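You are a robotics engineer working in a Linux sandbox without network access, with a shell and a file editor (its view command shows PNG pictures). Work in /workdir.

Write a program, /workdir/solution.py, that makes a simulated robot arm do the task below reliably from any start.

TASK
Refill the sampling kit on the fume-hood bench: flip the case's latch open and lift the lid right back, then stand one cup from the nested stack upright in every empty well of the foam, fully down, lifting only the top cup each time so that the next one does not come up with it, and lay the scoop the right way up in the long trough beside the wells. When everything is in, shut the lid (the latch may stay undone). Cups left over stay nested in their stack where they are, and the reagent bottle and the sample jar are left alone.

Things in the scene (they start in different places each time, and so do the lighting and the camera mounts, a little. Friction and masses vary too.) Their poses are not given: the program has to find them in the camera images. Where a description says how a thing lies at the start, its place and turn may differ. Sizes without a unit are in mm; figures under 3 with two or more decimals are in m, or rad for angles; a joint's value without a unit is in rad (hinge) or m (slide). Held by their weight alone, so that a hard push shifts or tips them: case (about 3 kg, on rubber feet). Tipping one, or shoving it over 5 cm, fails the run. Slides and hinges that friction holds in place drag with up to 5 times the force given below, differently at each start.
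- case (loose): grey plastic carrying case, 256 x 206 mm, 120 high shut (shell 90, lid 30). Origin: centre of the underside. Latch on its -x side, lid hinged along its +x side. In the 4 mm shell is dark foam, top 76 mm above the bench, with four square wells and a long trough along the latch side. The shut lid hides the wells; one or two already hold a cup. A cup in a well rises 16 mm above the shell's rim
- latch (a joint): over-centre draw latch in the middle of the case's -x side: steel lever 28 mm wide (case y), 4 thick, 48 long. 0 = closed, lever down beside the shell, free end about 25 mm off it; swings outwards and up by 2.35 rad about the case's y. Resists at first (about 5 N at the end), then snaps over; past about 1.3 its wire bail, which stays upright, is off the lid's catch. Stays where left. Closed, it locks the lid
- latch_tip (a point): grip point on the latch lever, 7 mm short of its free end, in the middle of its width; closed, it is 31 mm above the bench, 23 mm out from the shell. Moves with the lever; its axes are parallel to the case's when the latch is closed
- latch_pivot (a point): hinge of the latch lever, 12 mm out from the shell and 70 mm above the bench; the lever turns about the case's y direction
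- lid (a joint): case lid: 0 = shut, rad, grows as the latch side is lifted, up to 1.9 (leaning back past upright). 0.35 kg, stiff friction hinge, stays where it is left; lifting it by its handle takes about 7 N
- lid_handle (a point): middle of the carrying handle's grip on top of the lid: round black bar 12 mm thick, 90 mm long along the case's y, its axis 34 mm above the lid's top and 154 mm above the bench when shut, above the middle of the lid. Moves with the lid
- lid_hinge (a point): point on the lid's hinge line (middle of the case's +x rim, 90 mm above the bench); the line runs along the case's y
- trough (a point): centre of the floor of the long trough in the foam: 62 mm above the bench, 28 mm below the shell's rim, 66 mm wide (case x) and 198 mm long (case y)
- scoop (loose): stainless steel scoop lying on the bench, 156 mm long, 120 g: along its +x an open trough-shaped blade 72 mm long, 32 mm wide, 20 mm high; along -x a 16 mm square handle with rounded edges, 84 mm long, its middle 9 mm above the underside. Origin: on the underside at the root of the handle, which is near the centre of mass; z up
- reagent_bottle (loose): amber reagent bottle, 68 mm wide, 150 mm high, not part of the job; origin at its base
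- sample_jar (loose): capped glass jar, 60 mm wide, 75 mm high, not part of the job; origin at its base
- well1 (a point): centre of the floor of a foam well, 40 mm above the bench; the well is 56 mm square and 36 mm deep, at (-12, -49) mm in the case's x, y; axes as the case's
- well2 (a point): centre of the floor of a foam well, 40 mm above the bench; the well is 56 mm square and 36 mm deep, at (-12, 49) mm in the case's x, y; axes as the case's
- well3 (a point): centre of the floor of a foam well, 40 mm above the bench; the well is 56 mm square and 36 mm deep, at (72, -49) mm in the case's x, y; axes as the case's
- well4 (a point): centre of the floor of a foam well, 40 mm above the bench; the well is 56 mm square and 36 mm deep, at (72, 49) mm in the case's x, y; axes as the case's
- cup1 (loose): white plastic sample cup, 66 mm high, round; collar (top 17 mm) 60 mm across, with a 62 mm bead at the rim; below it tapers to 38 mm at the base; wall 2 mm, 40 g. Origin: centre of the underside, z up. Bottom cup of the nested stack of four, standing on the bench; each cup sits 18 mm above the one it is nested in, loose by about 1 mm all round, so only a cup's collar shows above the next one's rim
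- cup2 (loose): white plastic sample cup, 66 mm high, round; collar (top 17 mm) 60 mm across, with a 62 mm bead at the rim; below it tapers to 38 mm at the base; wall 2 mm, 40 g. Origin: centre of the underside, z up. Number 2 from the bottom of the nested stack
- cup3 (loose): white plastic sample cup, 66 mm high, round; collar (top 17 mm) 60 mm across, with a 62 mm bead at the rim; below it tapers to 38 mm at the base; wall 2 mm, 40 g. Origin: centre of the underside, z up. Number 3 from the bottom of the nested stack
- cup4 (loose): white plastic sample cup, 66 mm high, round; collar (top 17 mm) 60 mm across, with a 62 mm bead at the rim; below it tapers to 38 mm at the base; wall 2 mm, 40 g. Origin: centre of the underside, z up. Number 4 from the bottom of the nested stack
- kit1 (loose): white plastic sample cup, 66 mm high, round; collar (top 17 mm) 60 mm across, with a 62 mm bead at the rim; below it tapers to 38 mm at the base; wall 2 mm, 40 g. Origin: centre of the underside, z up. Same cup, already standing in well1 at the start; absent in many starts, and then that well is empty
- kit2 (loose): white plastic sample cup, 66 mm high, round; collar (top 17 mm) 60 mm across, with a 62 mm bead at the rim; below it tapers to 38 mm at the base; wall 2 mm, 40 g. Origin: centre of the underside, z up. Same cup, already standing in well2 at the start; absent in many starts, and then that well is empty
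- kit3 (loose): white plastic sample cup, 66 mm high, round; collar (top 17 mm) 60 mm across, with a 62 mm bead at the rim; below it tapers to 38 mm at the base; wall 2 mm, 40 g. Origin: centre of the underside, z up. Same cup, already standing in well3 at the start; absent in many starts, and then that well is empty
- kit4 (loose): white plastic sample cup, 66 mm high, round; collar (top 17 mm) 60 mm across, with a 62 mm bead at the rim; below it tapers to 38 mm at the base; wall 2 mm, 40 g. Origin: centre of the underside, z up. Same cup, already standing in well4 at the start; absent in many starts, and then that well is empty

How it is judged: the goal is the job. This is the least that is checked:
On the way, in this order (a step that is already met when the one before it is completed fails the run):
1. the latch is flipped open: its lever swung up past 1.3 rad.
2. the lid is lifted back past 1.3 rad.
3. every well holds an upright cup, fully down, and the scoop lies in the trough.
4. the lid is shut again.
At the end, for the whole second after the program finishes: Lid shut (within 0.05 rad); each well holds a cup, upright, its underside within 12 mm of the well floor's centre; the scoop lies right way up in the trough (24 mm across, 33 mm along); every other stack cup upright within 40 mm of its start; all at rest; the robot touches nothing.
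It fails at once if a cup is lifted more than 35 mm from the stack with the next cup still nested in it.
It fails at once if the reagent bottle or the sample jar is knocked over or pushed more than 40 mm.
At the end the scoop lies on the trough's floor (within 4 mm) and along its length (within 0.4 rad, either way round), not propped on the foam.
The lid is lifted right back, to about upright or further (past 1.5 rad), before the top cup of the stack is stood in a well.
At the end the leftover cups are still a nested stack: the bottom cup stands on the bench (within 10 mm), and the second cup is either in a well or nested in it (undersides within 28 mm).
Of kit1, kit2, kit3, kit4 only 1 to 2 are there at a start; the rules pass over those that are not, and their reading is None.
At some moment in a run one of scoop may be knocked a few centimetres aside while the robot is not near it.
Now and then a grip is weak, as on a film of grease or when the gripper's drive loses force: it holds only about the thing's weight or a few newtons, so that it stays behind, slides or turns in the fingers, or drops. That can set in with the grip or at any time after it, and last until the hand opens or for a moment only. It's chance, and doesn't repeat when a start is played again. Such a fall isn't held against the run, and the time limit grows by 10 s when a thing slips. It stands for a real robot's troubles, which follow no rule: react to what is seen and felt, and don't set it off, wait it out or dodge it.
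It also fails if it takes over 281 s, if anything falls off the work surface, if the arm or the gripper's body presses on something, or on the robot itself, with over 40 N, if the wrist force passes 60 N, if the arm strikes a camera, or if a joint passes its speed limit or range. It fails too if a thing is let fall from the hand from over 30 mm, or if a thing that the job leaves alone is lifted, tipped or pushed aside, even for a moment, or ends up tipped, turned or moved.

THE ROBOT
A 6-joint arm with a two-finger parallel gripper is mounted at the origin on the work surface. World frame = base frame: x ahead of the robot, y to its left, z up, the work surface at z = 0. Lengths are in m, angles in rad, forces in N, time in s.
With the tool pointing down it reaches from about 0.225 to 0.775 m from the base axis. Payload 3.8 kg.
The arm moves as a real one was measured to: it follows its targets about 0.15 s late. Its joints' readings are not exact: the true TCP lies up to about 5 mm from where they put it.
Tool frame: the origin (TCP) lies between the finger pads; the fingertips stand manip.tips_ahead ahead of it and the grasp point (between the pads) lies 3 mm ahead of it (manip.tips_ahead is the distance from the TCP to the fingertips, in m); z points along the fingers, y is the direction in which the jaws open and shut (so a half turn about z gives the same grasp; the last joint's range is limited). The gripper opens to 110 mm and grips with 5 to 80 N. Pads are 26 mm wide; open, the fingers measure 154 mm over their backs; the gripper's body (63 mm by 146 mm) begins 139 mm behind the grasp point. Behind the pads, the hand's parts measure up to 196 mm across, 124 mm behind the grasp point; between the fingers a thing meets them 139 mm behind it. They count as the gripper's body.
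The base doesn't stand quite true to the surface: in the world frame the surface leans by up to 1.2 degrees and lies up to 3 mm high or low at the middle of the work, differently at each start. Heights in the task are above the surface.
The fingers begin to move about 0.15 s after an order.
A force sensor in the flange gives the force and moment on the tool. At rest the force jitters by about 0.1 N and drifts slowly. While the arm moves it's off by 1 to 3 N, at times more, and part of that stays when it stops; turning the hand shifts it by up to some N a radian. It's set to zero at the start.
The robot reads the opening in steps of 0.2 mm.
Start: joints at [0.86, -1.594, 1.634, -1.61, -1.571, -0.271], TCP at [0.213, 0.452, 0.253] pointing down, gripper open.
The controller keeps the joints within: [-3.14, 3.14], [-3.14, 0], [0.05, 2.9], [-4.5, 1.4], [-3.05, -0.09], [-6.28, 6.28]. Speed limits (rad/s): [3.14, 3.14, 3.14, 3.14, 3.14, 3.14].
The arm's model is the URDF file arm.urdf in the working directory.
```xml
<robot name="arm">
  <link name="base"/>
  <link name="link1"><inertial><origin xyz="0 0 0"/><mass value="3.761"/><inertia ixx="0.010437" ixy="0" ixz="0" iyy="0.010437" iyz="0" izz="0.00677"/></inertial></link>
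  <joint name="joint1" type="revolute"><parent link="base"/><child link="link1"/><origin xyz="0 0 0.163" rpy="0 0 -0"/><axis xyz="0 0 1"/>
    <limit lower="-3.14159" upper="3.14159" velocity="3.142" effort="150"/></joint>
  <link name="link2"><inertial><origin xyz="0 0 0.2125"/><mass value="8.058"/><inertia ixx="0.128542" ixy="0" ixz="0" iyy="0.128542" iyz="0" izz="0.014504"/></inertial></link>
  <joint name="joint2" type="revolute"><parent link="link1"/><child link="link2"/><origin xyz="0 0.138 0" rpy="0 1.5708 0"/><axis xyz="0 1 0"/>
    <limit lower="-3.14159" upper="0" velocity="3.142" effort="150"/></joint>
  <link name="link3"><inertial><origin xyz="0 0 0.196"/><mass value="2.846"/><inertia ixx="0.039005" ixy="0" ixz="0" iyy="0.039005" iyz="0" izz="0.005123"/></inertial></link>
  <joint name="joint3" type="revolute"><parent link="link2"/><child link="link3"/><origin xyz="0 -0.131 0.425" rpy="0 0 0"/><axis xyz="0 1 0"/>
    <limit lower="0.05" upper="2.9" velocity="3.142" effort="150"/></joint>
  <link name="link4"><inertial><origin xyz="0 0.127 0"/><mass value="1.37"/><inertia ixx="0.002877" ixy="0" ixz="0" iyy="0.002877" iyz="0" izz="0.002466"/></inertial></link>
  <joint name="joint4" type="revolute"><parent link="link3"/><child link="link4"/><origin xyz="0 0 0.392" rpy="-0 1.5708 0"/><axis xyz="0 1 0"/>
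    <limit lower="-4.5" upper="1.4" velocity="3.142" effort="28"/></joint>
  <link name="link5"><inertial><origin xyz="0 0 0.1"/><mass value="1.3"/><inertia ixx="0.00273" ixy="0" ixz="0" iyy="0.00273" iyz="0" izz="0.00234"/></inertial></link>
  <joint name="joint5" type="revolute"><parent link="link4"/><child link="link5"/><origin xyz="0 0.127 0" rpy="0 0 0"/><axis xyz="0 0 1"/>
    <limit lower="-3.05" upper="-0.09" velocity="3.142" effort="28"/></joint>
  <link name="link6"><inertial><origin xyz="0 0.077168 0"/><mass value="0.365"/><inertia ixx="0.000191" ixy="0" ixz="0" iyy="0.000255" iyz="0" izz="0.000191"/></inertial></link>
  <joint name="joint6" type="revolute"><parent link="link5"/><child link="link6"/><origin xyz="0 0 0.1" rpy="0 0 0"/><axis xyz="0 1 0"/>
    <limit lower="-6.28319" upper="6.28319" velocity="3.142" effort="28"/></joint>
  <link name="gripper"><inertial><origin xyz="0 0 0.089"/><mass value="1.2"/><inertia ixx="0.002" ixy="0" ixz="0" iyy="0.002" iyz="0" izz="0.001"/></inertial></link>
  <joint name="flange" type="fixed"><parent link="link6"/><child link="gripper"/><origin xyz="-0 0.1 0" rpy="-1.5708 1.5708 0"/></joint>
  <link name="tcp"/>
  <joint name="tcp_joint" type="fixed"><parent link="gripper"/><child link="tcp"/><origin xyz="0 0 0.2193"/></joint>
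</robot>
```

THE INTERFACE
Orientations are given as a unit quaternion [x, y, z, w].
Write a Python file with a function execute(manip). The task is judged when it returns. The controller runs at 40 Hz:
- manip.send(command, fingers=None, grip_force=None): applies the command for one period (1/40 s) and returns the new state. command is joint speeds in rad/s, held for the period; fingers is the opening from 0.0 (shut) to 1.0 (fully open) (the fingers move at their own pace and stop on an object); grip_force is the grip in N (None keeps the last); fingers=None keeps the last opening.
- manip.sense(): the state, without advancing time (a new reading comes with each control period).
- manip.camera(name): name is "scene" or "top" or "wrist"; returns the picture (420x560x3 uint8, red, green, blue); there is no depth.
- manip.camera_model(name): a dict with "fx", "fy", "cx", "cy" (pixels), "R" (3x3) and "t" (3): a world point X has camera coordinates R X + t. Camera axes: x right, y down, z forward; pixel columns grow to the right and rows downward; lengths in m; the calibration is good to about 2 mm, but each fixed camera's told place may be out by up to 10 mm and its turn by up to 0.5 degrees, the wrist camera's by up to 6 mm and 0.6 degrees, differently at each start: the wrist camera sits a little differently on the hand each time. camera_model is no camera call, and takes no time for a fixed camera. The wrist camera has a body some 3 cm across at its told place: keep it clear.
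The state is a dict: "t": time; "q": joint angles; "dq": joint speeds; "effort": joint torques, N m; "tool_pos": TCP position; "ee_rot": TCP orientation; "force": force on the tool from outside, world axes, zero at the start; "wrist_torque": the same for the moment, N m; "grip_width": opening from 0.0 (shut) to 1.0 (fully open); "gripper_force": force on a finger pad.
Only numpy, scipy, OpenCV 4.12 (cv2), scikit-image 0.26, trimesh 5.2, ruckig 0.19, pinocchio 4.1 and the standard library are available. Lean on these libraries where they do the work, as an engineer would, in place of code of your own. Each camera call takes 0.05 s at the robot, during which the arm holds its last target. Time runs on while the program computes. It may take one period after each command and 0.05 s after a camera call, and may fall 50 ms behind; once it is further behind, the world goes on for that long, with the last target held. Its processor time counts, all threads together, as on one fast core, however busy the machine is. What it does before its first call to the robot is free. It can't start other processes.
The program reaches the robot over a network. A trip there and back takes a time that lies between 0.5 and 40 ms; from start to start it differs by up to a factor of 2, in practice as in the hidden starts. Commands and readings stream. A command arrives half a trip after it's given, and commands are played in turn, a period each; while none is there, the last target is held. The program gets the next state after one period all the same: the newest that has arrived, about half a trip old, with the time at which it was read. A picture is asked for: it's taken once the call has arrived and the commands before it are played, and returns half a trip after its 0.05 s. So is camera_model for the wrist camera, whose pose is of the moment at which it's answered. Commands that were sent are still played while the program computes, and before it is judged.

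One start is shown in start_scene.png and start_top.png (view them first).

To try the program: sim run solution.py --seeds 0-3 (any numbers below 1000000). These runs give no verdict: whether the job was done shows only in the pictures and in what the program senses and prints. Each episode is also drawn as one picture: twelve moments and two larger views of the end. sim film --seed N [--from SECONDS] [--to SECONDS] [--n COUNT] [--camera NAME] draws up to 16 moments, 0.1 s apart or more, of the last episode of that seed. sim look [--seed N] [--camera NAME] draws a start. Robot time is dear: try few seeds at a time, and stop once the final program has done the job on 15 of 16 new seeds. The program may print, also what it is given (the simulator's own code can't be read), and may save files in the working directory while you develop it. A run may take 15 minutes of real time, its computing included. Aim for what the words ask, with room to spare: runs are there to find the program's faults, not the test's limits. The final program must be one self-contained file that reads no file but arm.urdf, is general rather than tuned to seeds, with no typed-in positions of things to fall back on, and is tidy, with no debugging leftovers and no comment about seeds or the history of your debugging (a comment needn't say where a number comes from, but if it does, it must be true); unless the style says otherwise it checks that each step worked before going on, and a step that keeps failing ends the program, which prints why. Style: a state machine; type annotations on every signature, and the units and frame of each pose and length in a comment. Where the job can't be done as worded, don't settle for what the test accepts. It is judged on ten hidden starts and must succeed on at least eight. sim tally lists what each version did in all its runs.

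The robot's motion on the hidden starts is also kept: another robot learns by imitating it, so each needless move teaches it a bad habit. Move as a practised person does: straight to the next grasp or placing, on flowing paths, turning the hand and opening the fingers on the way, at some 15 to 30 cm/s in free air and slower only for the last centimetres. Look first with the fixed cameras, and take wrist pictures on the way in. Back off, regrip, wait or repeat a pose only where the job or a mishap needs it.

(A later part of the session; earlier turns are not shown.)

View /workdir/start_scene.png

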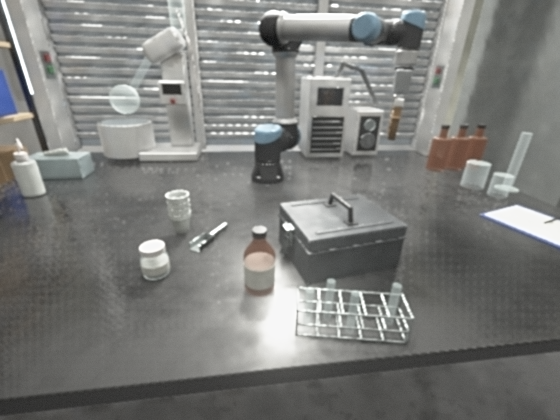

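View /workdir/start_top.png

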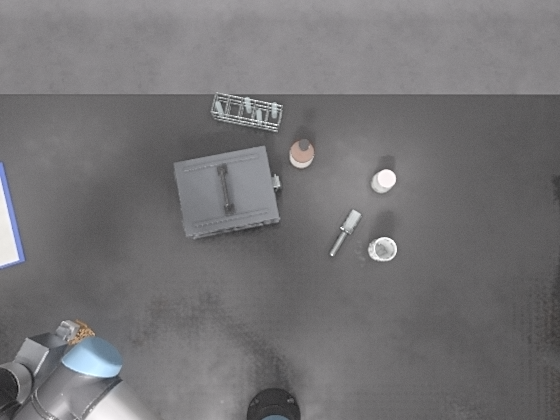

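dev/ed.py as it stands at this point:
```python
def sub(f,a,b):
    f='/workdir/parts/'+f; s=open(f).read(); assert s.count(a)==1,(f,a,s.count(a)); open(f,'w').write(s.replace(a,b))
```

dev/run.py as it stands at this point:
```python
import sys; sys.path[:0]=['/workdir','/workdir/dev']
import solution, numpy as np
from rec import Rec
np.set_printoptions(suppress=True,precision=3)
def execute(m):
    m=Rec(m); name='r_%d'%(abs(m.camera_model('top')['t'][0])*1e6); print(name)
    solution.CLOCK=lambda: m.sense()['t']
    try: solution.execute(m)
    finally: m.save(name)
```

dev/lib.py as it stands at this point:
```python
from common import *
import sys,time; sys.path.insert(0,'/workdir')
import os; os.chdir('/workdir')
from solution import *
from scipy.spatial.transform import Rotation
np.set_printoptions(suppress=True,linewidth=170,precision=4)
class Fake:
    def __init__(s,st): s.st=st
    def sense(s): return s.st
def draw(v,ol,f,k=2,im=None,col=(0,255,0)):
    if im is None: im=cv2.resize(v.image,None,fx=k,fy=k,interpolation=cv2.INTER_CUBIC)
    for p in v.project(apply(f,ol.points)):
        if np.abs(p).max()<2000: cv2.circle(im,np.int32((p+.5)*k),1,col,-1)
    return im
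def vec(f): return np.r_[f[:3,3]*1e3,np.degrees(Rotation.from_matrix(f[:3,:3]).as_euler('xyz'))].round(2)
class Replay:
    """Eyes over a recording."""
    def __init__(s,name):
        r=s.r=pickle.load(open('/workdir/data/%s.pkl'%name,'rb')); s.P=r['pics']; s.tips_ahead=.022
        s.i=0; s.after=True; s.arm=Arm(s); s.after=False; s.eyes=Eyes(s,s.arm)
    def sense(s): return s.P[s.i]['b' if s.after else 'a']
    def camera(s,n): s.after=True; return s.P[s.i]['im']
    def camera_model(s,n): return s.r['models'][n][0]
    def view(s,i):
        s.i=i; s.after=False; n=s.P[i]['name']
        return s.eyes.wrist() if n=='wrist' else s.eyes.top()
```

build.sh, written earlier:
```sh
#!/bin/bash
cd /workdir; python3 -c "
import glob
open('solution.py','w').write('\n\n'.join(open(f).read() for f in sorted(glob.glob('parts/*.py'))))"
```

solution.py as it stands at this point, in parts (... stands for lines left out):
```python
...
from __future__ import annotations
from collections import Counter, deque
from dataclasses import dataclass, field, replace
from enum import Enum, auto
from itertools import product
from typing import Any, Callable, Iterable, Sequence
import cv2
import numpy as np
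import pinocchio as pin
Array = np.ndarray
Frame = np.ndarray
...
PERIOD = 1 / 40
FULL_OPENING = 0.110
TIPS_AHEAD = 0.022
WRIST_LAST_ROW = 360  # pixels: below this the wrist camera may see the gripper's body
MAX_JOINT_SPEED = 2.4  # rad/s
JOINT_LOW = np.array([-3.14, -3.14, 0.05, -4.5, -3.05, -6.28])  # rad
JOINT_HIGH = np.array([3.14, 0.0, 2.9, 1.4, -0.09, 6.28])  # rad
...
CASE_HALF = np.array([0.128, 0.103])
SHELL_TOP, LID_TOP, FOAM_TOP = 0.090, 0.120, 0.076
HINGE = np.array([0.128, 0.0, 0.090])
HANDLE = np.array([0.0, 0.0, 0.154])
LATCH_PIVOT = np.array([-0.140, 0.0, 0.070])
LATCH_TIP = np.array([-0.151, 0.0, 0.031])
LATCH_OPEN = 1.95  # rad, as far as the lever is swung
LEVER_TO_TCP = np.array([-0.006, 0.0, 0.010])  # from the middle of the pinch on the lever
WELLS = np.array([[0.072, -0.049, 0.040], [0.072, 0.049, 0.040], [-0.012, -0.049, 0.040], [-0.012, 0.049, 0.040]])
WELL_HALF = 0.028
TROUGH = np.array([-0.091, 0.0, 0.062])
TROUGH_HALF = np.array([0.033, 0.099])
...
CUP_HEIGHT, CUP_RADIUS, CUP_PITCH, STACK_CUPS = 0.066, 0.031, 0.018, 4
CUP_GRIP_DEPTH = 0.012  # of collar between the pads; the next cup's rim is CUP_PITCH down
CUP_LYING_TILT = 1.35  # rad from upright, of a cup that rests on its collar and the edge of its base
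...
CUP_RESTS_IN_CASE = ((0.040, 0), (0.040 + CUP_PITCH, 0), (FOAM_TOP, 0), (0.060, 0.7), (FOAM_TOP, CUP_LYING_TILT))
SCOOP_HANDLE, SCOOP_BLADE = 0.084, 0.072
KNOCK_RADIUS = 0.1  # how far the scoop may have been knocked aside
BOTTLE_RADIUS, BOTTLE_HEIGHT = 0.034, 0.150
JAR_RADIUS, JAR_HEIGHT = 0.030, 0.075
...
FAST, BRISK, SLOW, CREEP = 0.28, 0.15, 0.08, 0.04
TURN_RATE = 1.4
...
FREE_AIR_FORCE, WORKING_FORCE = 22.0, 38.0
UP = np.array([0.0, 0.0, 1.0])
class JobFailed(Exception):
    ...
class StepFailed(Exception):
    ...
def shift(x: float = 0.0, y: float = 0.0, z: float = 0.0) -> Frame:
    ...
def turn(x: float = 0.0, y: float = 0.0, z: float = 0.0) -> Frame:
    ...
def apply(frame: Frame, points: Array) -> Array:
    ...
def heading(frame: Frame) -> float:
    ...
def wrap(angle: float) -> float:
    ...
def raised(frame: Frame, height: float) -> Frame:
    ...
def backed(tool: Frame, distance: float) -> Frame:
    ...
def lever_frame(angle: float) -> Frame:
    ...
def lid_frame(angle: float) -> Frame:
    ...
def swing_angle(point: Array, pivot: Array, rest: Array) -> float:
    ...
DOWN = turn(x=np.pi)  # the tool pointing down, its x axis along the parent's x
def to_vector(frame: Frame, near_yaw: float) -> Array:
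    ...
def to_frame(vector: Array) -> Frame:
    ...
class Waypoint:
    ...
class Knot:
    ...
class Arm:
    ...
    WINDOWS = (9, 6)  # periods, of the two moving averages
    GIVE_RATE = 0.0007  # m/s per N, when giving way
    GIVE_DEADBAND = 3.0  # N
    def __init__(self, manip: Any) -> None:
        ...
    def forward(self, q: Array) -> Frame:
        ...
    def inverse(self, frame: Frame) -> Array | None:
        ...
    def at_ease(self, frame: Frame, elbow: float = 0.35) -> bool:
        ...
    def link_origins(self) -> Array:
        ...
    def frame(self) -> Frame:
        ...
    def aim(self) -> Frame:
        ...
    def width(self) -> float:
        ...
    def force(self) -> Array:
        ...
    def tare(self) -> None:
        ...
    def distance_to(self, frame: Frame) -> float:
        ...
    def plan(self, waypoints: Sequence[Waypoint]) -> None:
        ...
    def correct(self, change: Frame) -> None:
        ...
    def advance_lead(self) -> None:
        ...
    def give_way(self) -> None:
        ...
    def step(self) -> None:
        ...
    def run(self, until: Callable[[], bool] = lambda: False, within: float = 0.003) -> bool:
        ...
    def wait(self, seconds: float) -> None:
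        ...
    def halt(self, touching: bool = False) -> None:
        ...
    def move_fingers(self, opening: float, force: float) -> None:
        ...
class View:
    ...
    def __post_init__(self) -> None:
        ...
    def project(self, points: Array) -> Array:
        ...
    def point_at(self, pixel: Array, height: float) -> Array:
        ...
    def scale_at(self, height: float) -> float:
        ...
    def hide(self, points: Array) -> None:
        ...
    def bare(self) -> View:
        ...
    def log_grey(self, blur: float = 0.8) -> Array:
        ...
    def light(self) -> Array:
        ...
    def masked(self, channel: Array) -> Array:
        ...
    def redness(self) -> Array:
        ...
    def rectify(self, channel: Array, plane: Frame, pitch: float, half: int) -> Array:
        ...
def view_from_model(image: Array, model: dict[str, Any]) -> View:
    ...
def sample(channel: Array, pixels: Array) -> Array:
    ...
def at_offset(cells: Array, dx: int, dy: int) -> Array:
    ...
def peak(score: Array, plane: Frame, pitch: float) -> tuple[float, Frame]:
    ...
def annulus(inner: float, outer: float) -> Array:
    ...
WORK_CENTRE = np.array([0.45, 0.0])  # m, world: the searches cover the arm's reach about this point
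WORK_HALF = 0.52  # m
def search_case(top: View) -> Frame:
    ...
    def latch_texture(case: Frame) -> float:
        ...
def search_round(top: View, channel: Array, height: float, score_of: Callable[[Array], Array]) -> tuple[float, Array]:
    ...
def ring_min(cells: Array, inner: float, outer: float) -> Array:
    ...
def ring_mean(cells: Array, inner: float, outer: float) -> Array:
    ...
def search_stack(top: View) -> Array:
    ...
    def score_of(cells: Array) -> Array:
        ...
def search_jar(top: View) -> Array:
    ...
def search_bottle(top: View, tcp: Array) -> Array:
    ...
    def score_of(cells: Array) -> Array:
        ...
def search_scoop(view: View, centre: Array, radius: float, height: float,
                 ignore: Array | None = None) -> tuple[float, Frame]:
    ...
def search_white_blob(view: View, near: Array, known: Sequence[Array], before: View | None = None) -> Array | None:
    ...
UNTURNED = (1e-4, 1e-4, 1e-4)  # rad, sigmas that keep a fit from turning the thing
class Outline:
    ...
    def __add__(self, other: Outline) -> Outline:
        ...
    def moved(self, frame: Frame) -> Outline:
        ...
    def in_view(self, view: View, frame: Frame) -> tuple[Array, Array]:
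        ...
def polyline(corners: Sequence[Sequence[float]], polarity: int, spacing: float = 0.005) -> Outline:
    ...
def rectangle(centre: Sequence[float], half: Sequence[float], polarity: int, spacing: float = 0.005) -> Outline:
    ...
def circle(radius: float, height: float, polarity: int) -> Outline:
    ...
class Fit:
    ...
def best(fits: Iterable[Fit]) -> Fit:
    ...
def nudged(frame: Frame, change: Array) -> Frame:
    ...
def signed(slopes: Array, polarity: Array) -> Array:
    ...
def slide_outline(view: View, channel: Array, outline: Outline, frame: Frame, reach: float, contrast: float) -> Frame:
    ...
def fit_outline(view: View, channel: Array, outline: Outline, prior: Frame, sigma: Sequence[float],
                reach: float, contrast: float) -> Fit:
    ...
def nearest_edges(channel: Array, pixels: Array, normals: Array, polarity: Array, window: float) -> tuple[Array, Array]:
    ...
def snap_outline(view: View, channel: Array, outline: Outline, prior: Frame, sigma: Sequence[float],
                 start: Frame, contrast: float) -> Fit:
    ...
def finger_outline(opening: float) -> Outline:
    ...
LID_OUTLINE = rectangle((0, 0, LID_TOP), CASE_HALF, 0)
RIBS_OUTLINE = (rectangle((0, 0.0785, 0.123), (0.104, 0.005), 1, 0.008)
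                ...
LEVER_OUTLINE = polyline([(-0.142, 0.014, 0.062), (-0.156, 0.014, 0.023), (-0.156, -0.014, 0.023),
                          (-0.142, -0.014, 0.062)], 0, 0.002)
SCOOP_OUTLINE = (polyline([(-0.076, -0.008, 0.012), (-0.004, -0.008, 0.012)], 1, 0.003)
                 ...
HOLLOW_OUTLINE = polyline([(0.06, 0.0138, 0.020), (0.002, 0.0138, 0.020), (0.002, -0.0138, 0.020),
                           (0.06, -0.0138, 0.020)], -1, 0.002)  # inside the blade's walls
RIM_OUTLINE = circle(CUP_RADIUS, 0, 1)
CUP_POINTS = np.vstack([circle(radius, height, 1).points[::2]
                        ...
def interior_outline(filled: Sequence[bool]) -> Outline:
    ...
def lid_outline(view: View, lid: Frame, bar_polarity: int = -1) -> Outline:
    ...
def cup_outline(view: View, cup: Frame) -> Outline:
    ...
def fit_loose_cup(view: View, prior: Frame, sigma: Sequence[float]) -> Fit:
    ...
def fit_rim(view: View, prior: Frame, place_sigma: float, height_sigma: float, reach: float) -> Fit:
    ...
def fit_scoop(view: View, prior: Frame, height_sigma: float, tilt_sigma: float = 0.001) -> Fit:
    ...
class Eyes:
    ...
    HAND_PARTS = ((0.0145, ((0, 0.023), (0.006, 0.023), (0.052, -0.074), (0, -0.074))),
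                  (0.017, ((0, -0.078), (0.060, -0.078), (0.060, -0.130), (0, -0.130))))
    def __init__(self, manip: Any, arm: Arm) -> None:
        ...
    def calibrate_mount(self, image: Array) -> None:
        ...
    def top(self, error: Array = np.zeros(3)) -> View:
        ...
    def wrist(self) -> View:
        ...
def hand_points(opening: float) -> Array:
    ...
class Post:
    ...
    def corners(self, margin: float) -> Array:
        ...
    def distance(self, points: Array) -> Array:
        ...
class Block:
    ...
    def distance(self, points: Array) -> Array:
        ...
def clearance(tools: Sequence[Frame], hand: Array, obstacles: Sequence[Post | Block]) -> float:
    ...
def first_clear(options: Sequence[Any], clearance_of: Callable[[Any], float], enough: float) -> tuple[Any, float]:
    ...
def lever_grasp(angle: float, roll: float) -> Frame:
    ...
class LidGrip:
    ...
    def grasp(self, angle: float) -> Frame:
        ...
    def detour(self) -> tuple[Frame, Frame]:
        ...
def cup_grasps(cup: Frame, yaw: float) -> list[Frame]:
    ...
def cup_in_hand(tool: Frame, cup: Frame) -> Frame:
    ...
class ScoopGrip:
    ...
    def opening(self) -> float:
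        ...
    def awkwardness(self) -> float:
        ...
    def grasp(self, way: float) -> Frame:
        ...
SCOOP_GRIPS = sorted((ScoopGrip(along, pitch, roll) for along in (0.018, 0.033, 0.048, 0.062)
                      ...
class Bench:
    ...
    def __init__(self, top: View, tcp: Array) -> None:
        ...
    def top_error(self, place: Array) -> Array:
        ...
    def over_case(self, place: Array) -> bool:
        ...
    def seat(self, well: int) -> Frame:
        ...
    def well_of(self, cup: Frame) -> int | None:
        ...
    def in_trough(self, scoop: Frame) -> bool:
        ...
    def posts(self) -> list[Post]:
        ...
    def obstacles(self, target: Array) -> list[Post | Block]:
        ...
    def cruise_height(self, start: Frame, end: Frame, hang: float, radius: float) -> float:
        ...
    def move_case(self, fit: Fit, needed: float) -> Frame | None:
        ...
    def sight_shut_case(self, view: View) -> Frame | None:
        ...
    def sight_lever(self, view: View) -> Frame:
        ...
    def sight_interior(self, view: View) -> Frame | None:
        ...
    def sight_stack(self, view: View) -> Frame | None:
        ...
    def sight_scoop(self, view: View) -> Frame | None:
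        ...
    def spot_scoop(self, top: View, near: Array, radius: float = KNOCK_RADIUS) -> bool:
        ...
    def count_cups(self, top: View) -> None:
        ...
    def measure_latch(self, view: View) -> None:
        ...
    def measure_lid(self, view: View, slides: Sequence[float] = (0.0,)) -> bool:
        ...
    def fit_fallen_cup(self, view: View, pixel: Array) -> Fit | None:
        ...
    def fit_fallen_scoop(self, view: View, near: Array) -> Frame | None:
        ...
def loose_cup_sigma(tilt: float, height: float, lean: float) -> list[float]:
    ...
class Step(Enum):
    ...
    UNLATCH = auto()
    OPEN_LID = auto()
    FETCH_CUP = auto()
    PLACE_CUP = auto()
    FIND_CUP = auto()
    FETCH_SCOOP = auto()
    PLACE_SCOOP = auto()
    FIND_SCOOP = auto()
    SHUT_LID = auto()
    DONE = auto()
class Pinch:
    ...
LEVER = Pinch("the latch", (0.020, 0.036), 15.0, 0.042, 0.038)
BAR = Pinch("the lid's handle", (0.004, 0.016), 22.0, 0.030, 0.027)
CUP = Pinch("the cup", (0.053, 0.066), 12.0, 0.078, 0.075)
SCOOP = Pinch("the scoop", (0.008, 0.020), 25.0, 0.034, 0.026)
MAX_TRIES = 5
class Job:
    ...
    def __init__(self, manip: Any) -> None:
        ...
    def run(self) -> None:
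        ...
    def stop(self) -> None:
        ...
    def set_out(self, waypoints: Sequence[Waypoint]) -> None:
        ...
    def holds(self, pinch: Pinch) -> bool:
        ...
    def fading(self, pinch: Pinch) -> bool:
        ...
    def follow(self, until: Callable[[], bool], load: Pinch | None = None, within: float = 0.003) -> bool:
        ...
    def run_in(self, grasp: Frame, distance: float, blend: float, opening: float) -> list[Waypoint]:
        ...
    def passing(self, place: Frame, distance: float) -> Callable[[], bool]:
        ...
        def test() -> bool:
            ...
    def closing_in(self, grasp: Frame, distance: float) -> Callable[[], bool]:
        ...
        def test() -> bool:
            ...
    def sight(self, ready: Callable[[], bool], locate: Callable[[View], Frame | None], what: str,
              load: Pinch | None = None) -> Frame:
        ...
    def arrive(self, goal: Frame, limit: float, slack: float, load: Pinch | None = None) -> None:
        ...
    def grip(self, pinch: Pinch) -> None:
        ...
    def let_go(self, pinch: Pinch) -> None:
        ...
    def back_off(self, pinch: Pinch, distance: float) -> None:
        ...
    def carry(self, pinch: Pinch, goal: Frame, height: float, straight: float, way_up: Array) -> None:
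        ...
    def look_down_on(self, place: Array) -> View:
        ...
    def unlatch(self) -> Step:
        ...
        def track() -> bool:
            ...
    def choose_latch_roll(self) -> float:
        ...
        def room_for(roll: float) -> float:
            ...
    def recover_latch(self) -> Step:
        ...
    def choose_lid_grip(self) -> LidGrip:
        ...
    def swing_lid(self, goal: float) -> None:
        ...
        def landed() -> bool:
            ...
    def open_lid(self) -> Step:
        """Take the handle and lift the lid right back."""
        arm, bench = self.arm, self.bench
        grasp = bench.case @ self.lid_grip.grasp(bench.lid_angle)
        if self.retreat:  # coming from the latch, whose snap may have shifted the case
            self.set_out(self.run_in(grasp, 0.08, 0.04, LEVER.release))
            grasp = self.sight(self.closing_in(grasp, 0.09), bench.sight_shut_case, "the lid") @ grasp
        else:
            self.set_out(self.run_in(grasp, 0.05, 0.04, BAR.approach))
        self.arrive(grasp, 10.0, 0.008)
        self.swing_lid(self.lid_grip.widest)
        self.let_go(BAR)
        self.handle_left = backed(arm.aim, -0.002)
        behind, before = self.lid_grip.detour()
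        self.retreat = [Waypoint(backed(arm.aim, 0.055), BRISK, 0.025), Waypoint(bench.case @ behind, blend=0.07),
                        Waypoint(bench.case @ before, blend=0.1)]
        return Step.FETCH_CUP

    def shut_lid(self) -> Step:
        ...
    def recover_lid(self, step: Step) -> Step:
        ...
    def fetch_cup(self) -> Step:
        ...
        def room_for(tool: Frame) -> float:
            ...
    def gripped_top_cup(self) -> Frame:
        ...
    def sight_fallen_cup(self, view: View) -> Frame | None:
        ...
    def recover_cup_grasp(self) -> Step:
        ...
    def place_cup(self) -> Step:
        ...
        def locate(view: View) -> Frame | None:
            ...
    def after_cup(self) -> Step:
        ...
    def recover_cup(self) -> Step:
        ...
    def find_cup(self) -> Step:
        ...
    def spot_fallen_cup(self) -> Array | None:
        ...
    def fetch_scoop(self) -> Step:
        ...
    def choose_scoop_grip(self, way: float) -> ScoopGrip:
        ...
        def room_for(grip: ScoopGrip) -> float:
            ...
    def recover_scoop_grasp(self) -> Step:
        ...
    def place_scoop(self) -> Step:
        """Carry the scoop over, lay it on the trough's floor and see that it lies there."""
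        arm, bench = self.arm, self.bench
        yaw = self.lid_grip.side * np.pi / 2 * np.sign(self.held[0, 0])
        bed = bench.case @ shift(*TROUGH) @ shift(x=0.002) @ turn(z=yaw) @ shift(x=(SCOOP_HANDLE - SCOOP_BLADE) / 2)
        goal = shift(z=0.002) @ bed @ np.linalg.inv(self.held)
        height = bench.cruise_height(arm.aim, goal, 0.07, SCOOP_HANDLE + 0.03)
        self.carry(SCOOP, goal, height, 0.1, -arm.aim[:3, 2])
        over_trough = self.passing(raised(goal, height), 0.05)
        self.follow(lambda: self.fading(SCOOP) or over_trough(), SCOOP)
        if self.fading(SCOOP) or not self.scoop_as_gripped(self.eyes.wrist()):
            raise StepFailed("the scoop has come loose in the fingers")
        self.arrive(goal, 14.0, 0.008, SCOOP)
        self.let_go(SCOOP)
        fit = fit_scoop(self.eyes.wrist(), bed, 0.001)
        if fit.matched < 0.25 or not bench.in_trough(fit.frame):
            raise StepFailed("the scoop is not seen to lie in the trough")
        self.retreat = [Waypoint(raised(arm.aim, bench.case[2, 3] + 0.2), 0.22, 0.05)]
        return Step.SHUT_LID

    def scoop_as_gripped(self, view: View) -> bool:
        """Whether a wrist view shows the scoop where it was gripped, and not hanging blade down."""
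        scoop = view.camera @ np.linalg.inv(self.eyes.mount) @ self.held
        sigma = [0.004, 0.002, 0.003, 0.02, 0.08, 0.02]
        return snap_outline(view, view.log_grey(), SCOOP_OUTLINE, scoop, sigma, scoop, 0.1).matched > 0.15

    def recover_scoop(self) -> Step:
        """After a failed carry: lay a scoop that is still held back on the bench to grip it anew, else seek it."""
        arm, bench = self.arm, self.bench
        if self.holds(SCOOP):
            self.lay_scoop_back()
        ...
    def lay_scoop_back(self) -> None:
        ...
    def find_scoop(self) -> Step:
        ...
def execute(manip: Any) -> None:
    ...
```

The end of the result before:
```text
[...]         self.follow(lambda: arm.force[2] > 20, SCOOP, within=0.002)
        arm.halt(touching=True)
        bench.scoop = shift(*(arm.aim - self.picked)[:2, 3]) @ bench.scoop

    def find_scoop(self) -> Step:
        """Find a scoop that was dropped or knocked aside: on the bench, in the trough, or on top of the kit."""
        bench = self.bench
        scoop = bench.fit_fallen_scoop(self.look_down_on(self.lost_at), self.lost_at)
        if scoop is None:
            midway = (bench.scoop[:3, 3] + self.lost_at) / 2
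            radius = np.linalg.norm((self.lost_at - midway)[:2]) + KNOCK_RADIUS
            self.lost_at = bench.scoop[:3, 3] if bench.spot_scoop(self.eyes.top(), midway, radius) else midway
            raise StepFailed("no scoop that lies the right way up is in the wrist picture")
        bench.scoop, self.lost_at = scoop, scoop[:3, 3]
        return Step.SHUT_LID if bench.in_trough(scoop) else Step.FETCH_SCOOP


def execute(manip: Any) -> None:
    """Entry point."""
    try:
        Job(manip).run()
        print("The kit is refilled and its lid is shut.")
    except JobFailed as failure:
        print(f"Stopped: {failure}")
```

```bash
cd /workdir/dev; python3 - <<'E'
from ed import sub
sub('6_job.py','''        if self.fading(SCOOP) or not self.scoop_as_gripped(self.eyes.wrist()):''','''        if self.fading(SCOOP) or self.blade_droops():''')
sub('6_job.py','''    def scoop_as_gripped(self, view: View) -> bool:
        """Whether a wrist view shows the scoop where it was gripped, and not hanging blade down."""
        scoop = view.camera @ np.linalg.inv(self.eyes.mount) @ self.held
        sigma = [0.004, 0.002, 0.003, 0.02, 0.08, 0.02]
        return snap_outline(view, view.log_grey(), SCOOP_OUTLINE, scoop, sigma, scoop, 0.1).matched > 0.15
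''','''    def blade_droops(self) -> bool:
        """Whether the held scoop is seen to have turned, which shows only if its blade is on the camera's side."""
        if self.held[0, 0] > 0:
            return False
        view = self.eyes.wrist()
        scoop = view.camera @ np.linalg.inv(self.eyes.mount) @ self.held
        sigma = [0.004, 0.002, 0.003, 0.02, 0.08, 0.02]
        return snap_outline(view, view.log_grey(), SCOOP_OUTLINE, scoop, sigma, scoop, 0.1).matched < 0.18
''')
sub('6_job.py','# coming from the latch, whose snap may have shifted the case','# coming from the latch, whose working may have shifted the case')
E
../build.sh; cd ..; sim run solution.py --seeds 200-203
```

```text
seed 200: ran (51.57 s, 0.05 s of it while the program computed)
  peaks (forces smoothed over 0.04 s; joint_speed as a share of its limit): {'wrist_N': 22.67, 'joint_speed': 0.55}
  printed:
    FETCH_CUP: the fingers closed to 2 mm on the cup
    The kit is refilled and its lid is shut.
seed 201: ran (51.22 s, 0.06 s of it while the program computed)
  peaks (forces smoothed over 0.04 s; joint_speed as a share of its limit): {'wrist_N': 23.31, 'joint_speed': 0.53}
  printed:
    The kit is refilled and its lid is shut.
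seed 202: ran (43.77 s, 0.17 s of it while the program computed)
  peaks (forces smoothed over 0.04 s; joint_speed as a share of its limit): {'wrist_N': 26.04, 'joint_speed': 0.62}
  printed:
    The kit is refilled and its lid is shut.
seed 203: ran (45.65 s, 0.21 s of it while the program computed)
  peaks (forces smoothed over 0.04 s; joint_speed as a share of its limit): {'wrist_N': 26.05, 'joint_speed': 0.53}
  printed:
    The kit is refilled and its lid is shut.
seed 200 drawn, picture: /workdir/pics/film_65_200.png
seed 201 drawn, picture: /workdir/pics/film_65_201.png
seed 202 drawn, picture: /workdir/pics/film_65_202.png
seed 203 drawn, picture: /workdir/pics/film_65_203.png
4 run
```

View /workdir/pics/film_65_200.png

```bash
cd /workdir; sim film --seed 200 --from 13 --to 36 --n 16 --camera wrist
```

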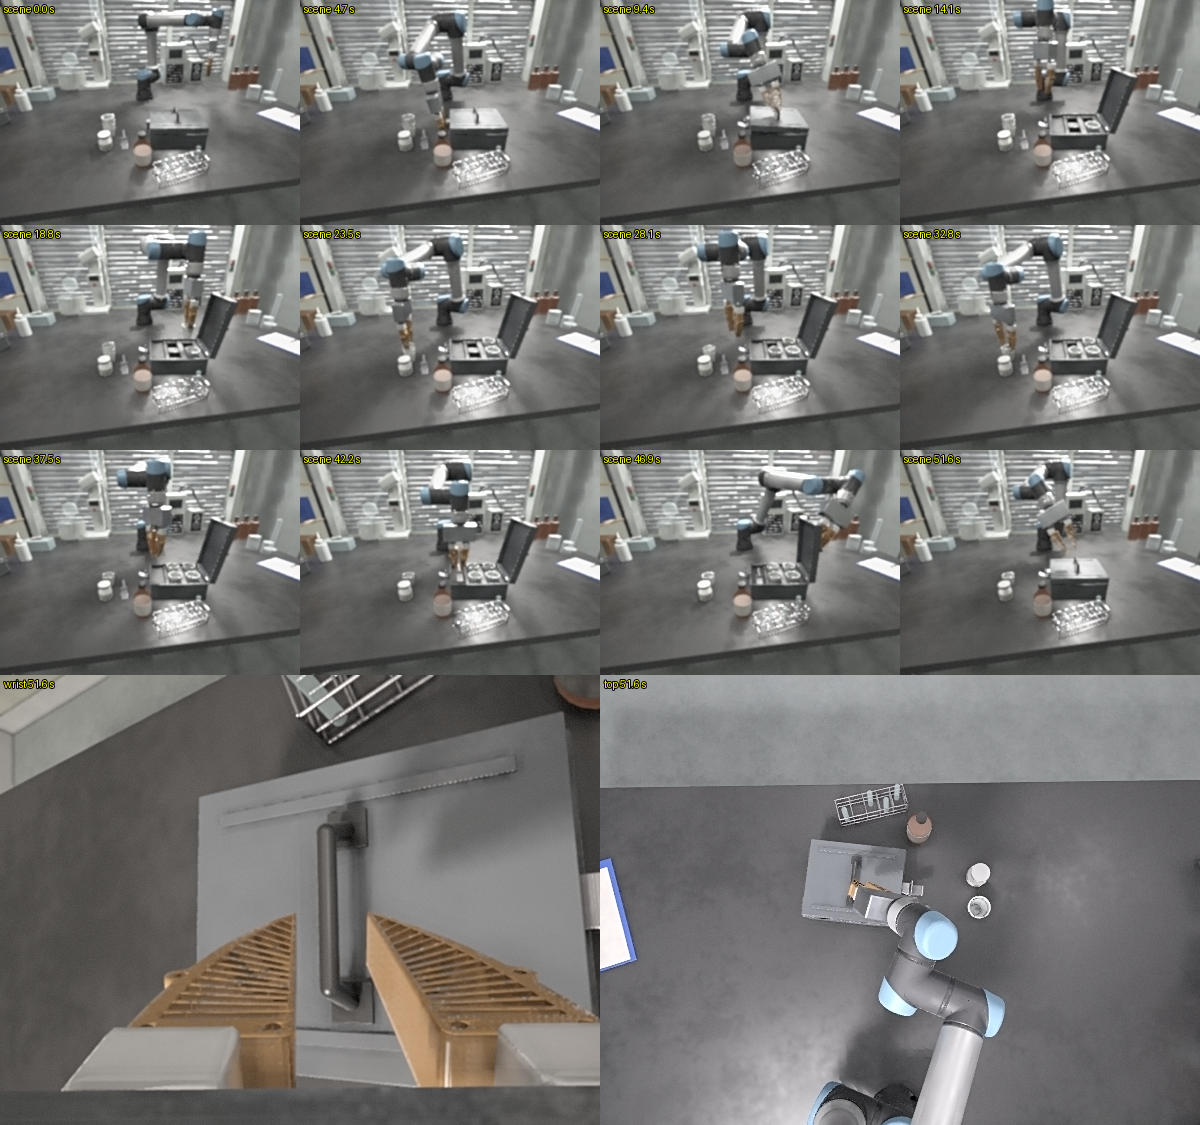

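```text
picture: /workdir/pics/part_3_200.png
```

View /workdir/pics/part_3_200.png

```bash
cd /workdir; sim run dev/run.py --seeds 200
```

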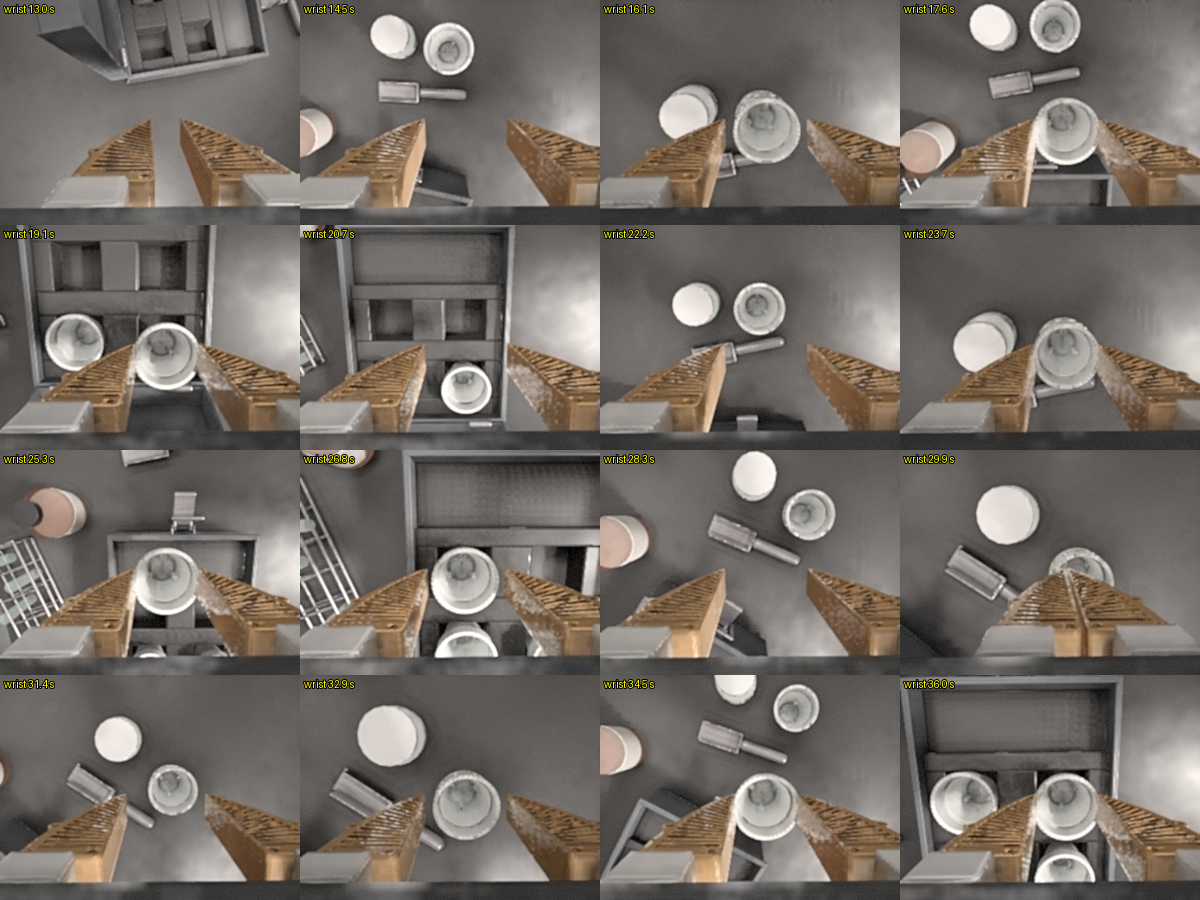

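```text
seed 200: ran (51.08 s, 0.33 s of it while the program computed)
  peaks (forces smoothed over 0.04 s; joint_speed as a share of its limit): {'wrist_N': 22.73, 'joint_speed': 0.51}
  printed:
    r_19025
    FETCH_CUP: the fingers closed to 2 mm on the cup
    The kit is refilled and its lid is shut.
seed 200 drawn, picture: /workdir/pics/film_66_200.png
1 run
```

```bash
cd /workdir/dev; cat > t35.py <<'E'
from lib import *
R=Replay('r_19025'); print([(i,p['name'][0],round(p['a']['t'],1)) for i,p in enumerate(R.P)])
b=Bench(R.view(1),R.arm.frame[:3,3]); b.sight_shut_case(R.view(2)); b.sight_lever(R.view(3)); b.sight_shut_case(R.view(4))
ims=[]
for i,p in enumerate(R.P):
    if i>4 and p['name']=='wrist':
        v=R.view(i); tool=v.camera@np.linalg.inv(R.eyes.mount)
        if np.linalg.norm((tool-b.stack)[:2,3])<.09:
            print(i,vec(tool))
            for z in (0.066,0.084,0.102,0.120):
                pr=raised(b.stack,z+b.case[2,3]); f=fit_rim(v,pr,.01,.015,.012 if i>5 else .03); print('  ',z,round(f.matched,2),vec(f.frame)[:3])
            if i==5: b.sight_stack(v)
            ims.append((i,v))
print(b.case[2,3])
E
python3 t35.py
```

```text
[(0, 'w', 0.0), (1, 't', 0.1), (2, 'w', 2.4), (3, 'w', 3.6), (4, 'w', 7.6), (5, 'w', 14.3), (6, 'w', 14.7), (7, 't', 15.8), (8, 'w', 16.1), (9, 'w', 18.1), (10, 'w', 19.6), (11, 'w', 21.4), (12, 't', 22.4), (13, 'w', 22.8), (14, 'w', 24.7), (15, 'w', 26.0), (16, 'w', 27.6), (17, 't', 28.6), (18, 'w', 30.8), (19, 't', 32.3), (20, 'w', 32.7), (21, 'w', 34.7), (22, 'w', 36.0), (23, 't', 36.0), (24, 'w', 38.0), (25, 'w', 40.8), (26, 'w', 42.3), (27, 'w', 49.6)]
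5 [ 548.38 -184.29  228.66  179.19    1.1    92.63]
   0.066 0.32 [ 574.48 -240.33   82.98]
   0.084 0.32 [ 565.69 -239.44   88.52]
   0.102 0.54 [ 569.1  -238.02  125.67]
   0.12 0.53 [ 569.16 -238.43  128.46]
6 [ 555.28 -214.5   218.49  179.61    0.44   87.64]
   0.066 0.5 [ 571.56 -236.89   74.76]
   0.084 0.42 [ 569.91 -238.71   81.74]
   0.102 0.86 [ 568.77 -238.12  128.06]
   0.12 0.86 [ 568.77 -238.14  128.2 ]
8 [ 568.74 -238.29  138.01  180.      0.     83.67]
   0.066 0.46 [ 569.57 -231.19   74.21]
   0.084 0.36 [ 566.54 -235.47   86.22]
   0.102 0.4 [ 569.81 -243.15  104.28]
   0.12 0.62 [ 568.89 -238.93  127.75]
11 [ 572.86 -166.6   207.29  179.96    0.01   83.58]
   0.066 0.3 [ 573.66 -243.31   63.16]
   0.084 0.43 [ 570.2  -240.44  106.78]
   0.102 0.53 [ 570.43 -241.08  111.73]
   0.12 0.44 [ 569.84 -241.32  119.79]
13 [ 570.43 -241.08  122.03  179.99    0.     83.59]
   0.066 0.62 [ 570.57 -240.52   78.58]
   0.084 0.52 [ 570.48 -240.5    78.79]
   0.102 0.75 [ 570.79 -239.31  110.32]
   0.12 0.4 [ 570.61 -246.21  125.19]
16 [ 588.26 -188.46  201.47  179.97    0.04  122.06]
   0.066 0.53 [ 568.85 -242.16   88.43]
   0.084 0.52 [ 573.07 -240.39  102.28]
   0.102 0.61 [ 573.46 -240.29  103.4 ]
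   0.12 0.57 [ 573.71 -240.45  104.69]
18 [ 573.3  -240.54  210.74  179.99    0.04  129.56]
   0.066 0.8 [ 568.52 -238.84   91.38]
   0.084 0.79 [ 568.55 -238.83   91.48]
   0.102 0.77 [ 568.75 -238.98   92.2 ]
   0.12 0.74 [ 568.99 -239.18   93.05]
20 [ 568.82 -239.12  101.93 -180.     -0.     83.72]
   0.066 0.55 [ 569.94 -237.32   53.66]
   0.084 0.69 [ 569.2  -240.85   95.69]
   0.102 0.48 [ 569.52 -244.63  103.88]
   0.12 0.3 [ 573.26 -244.93  123.22]
0.004942885256018828
```

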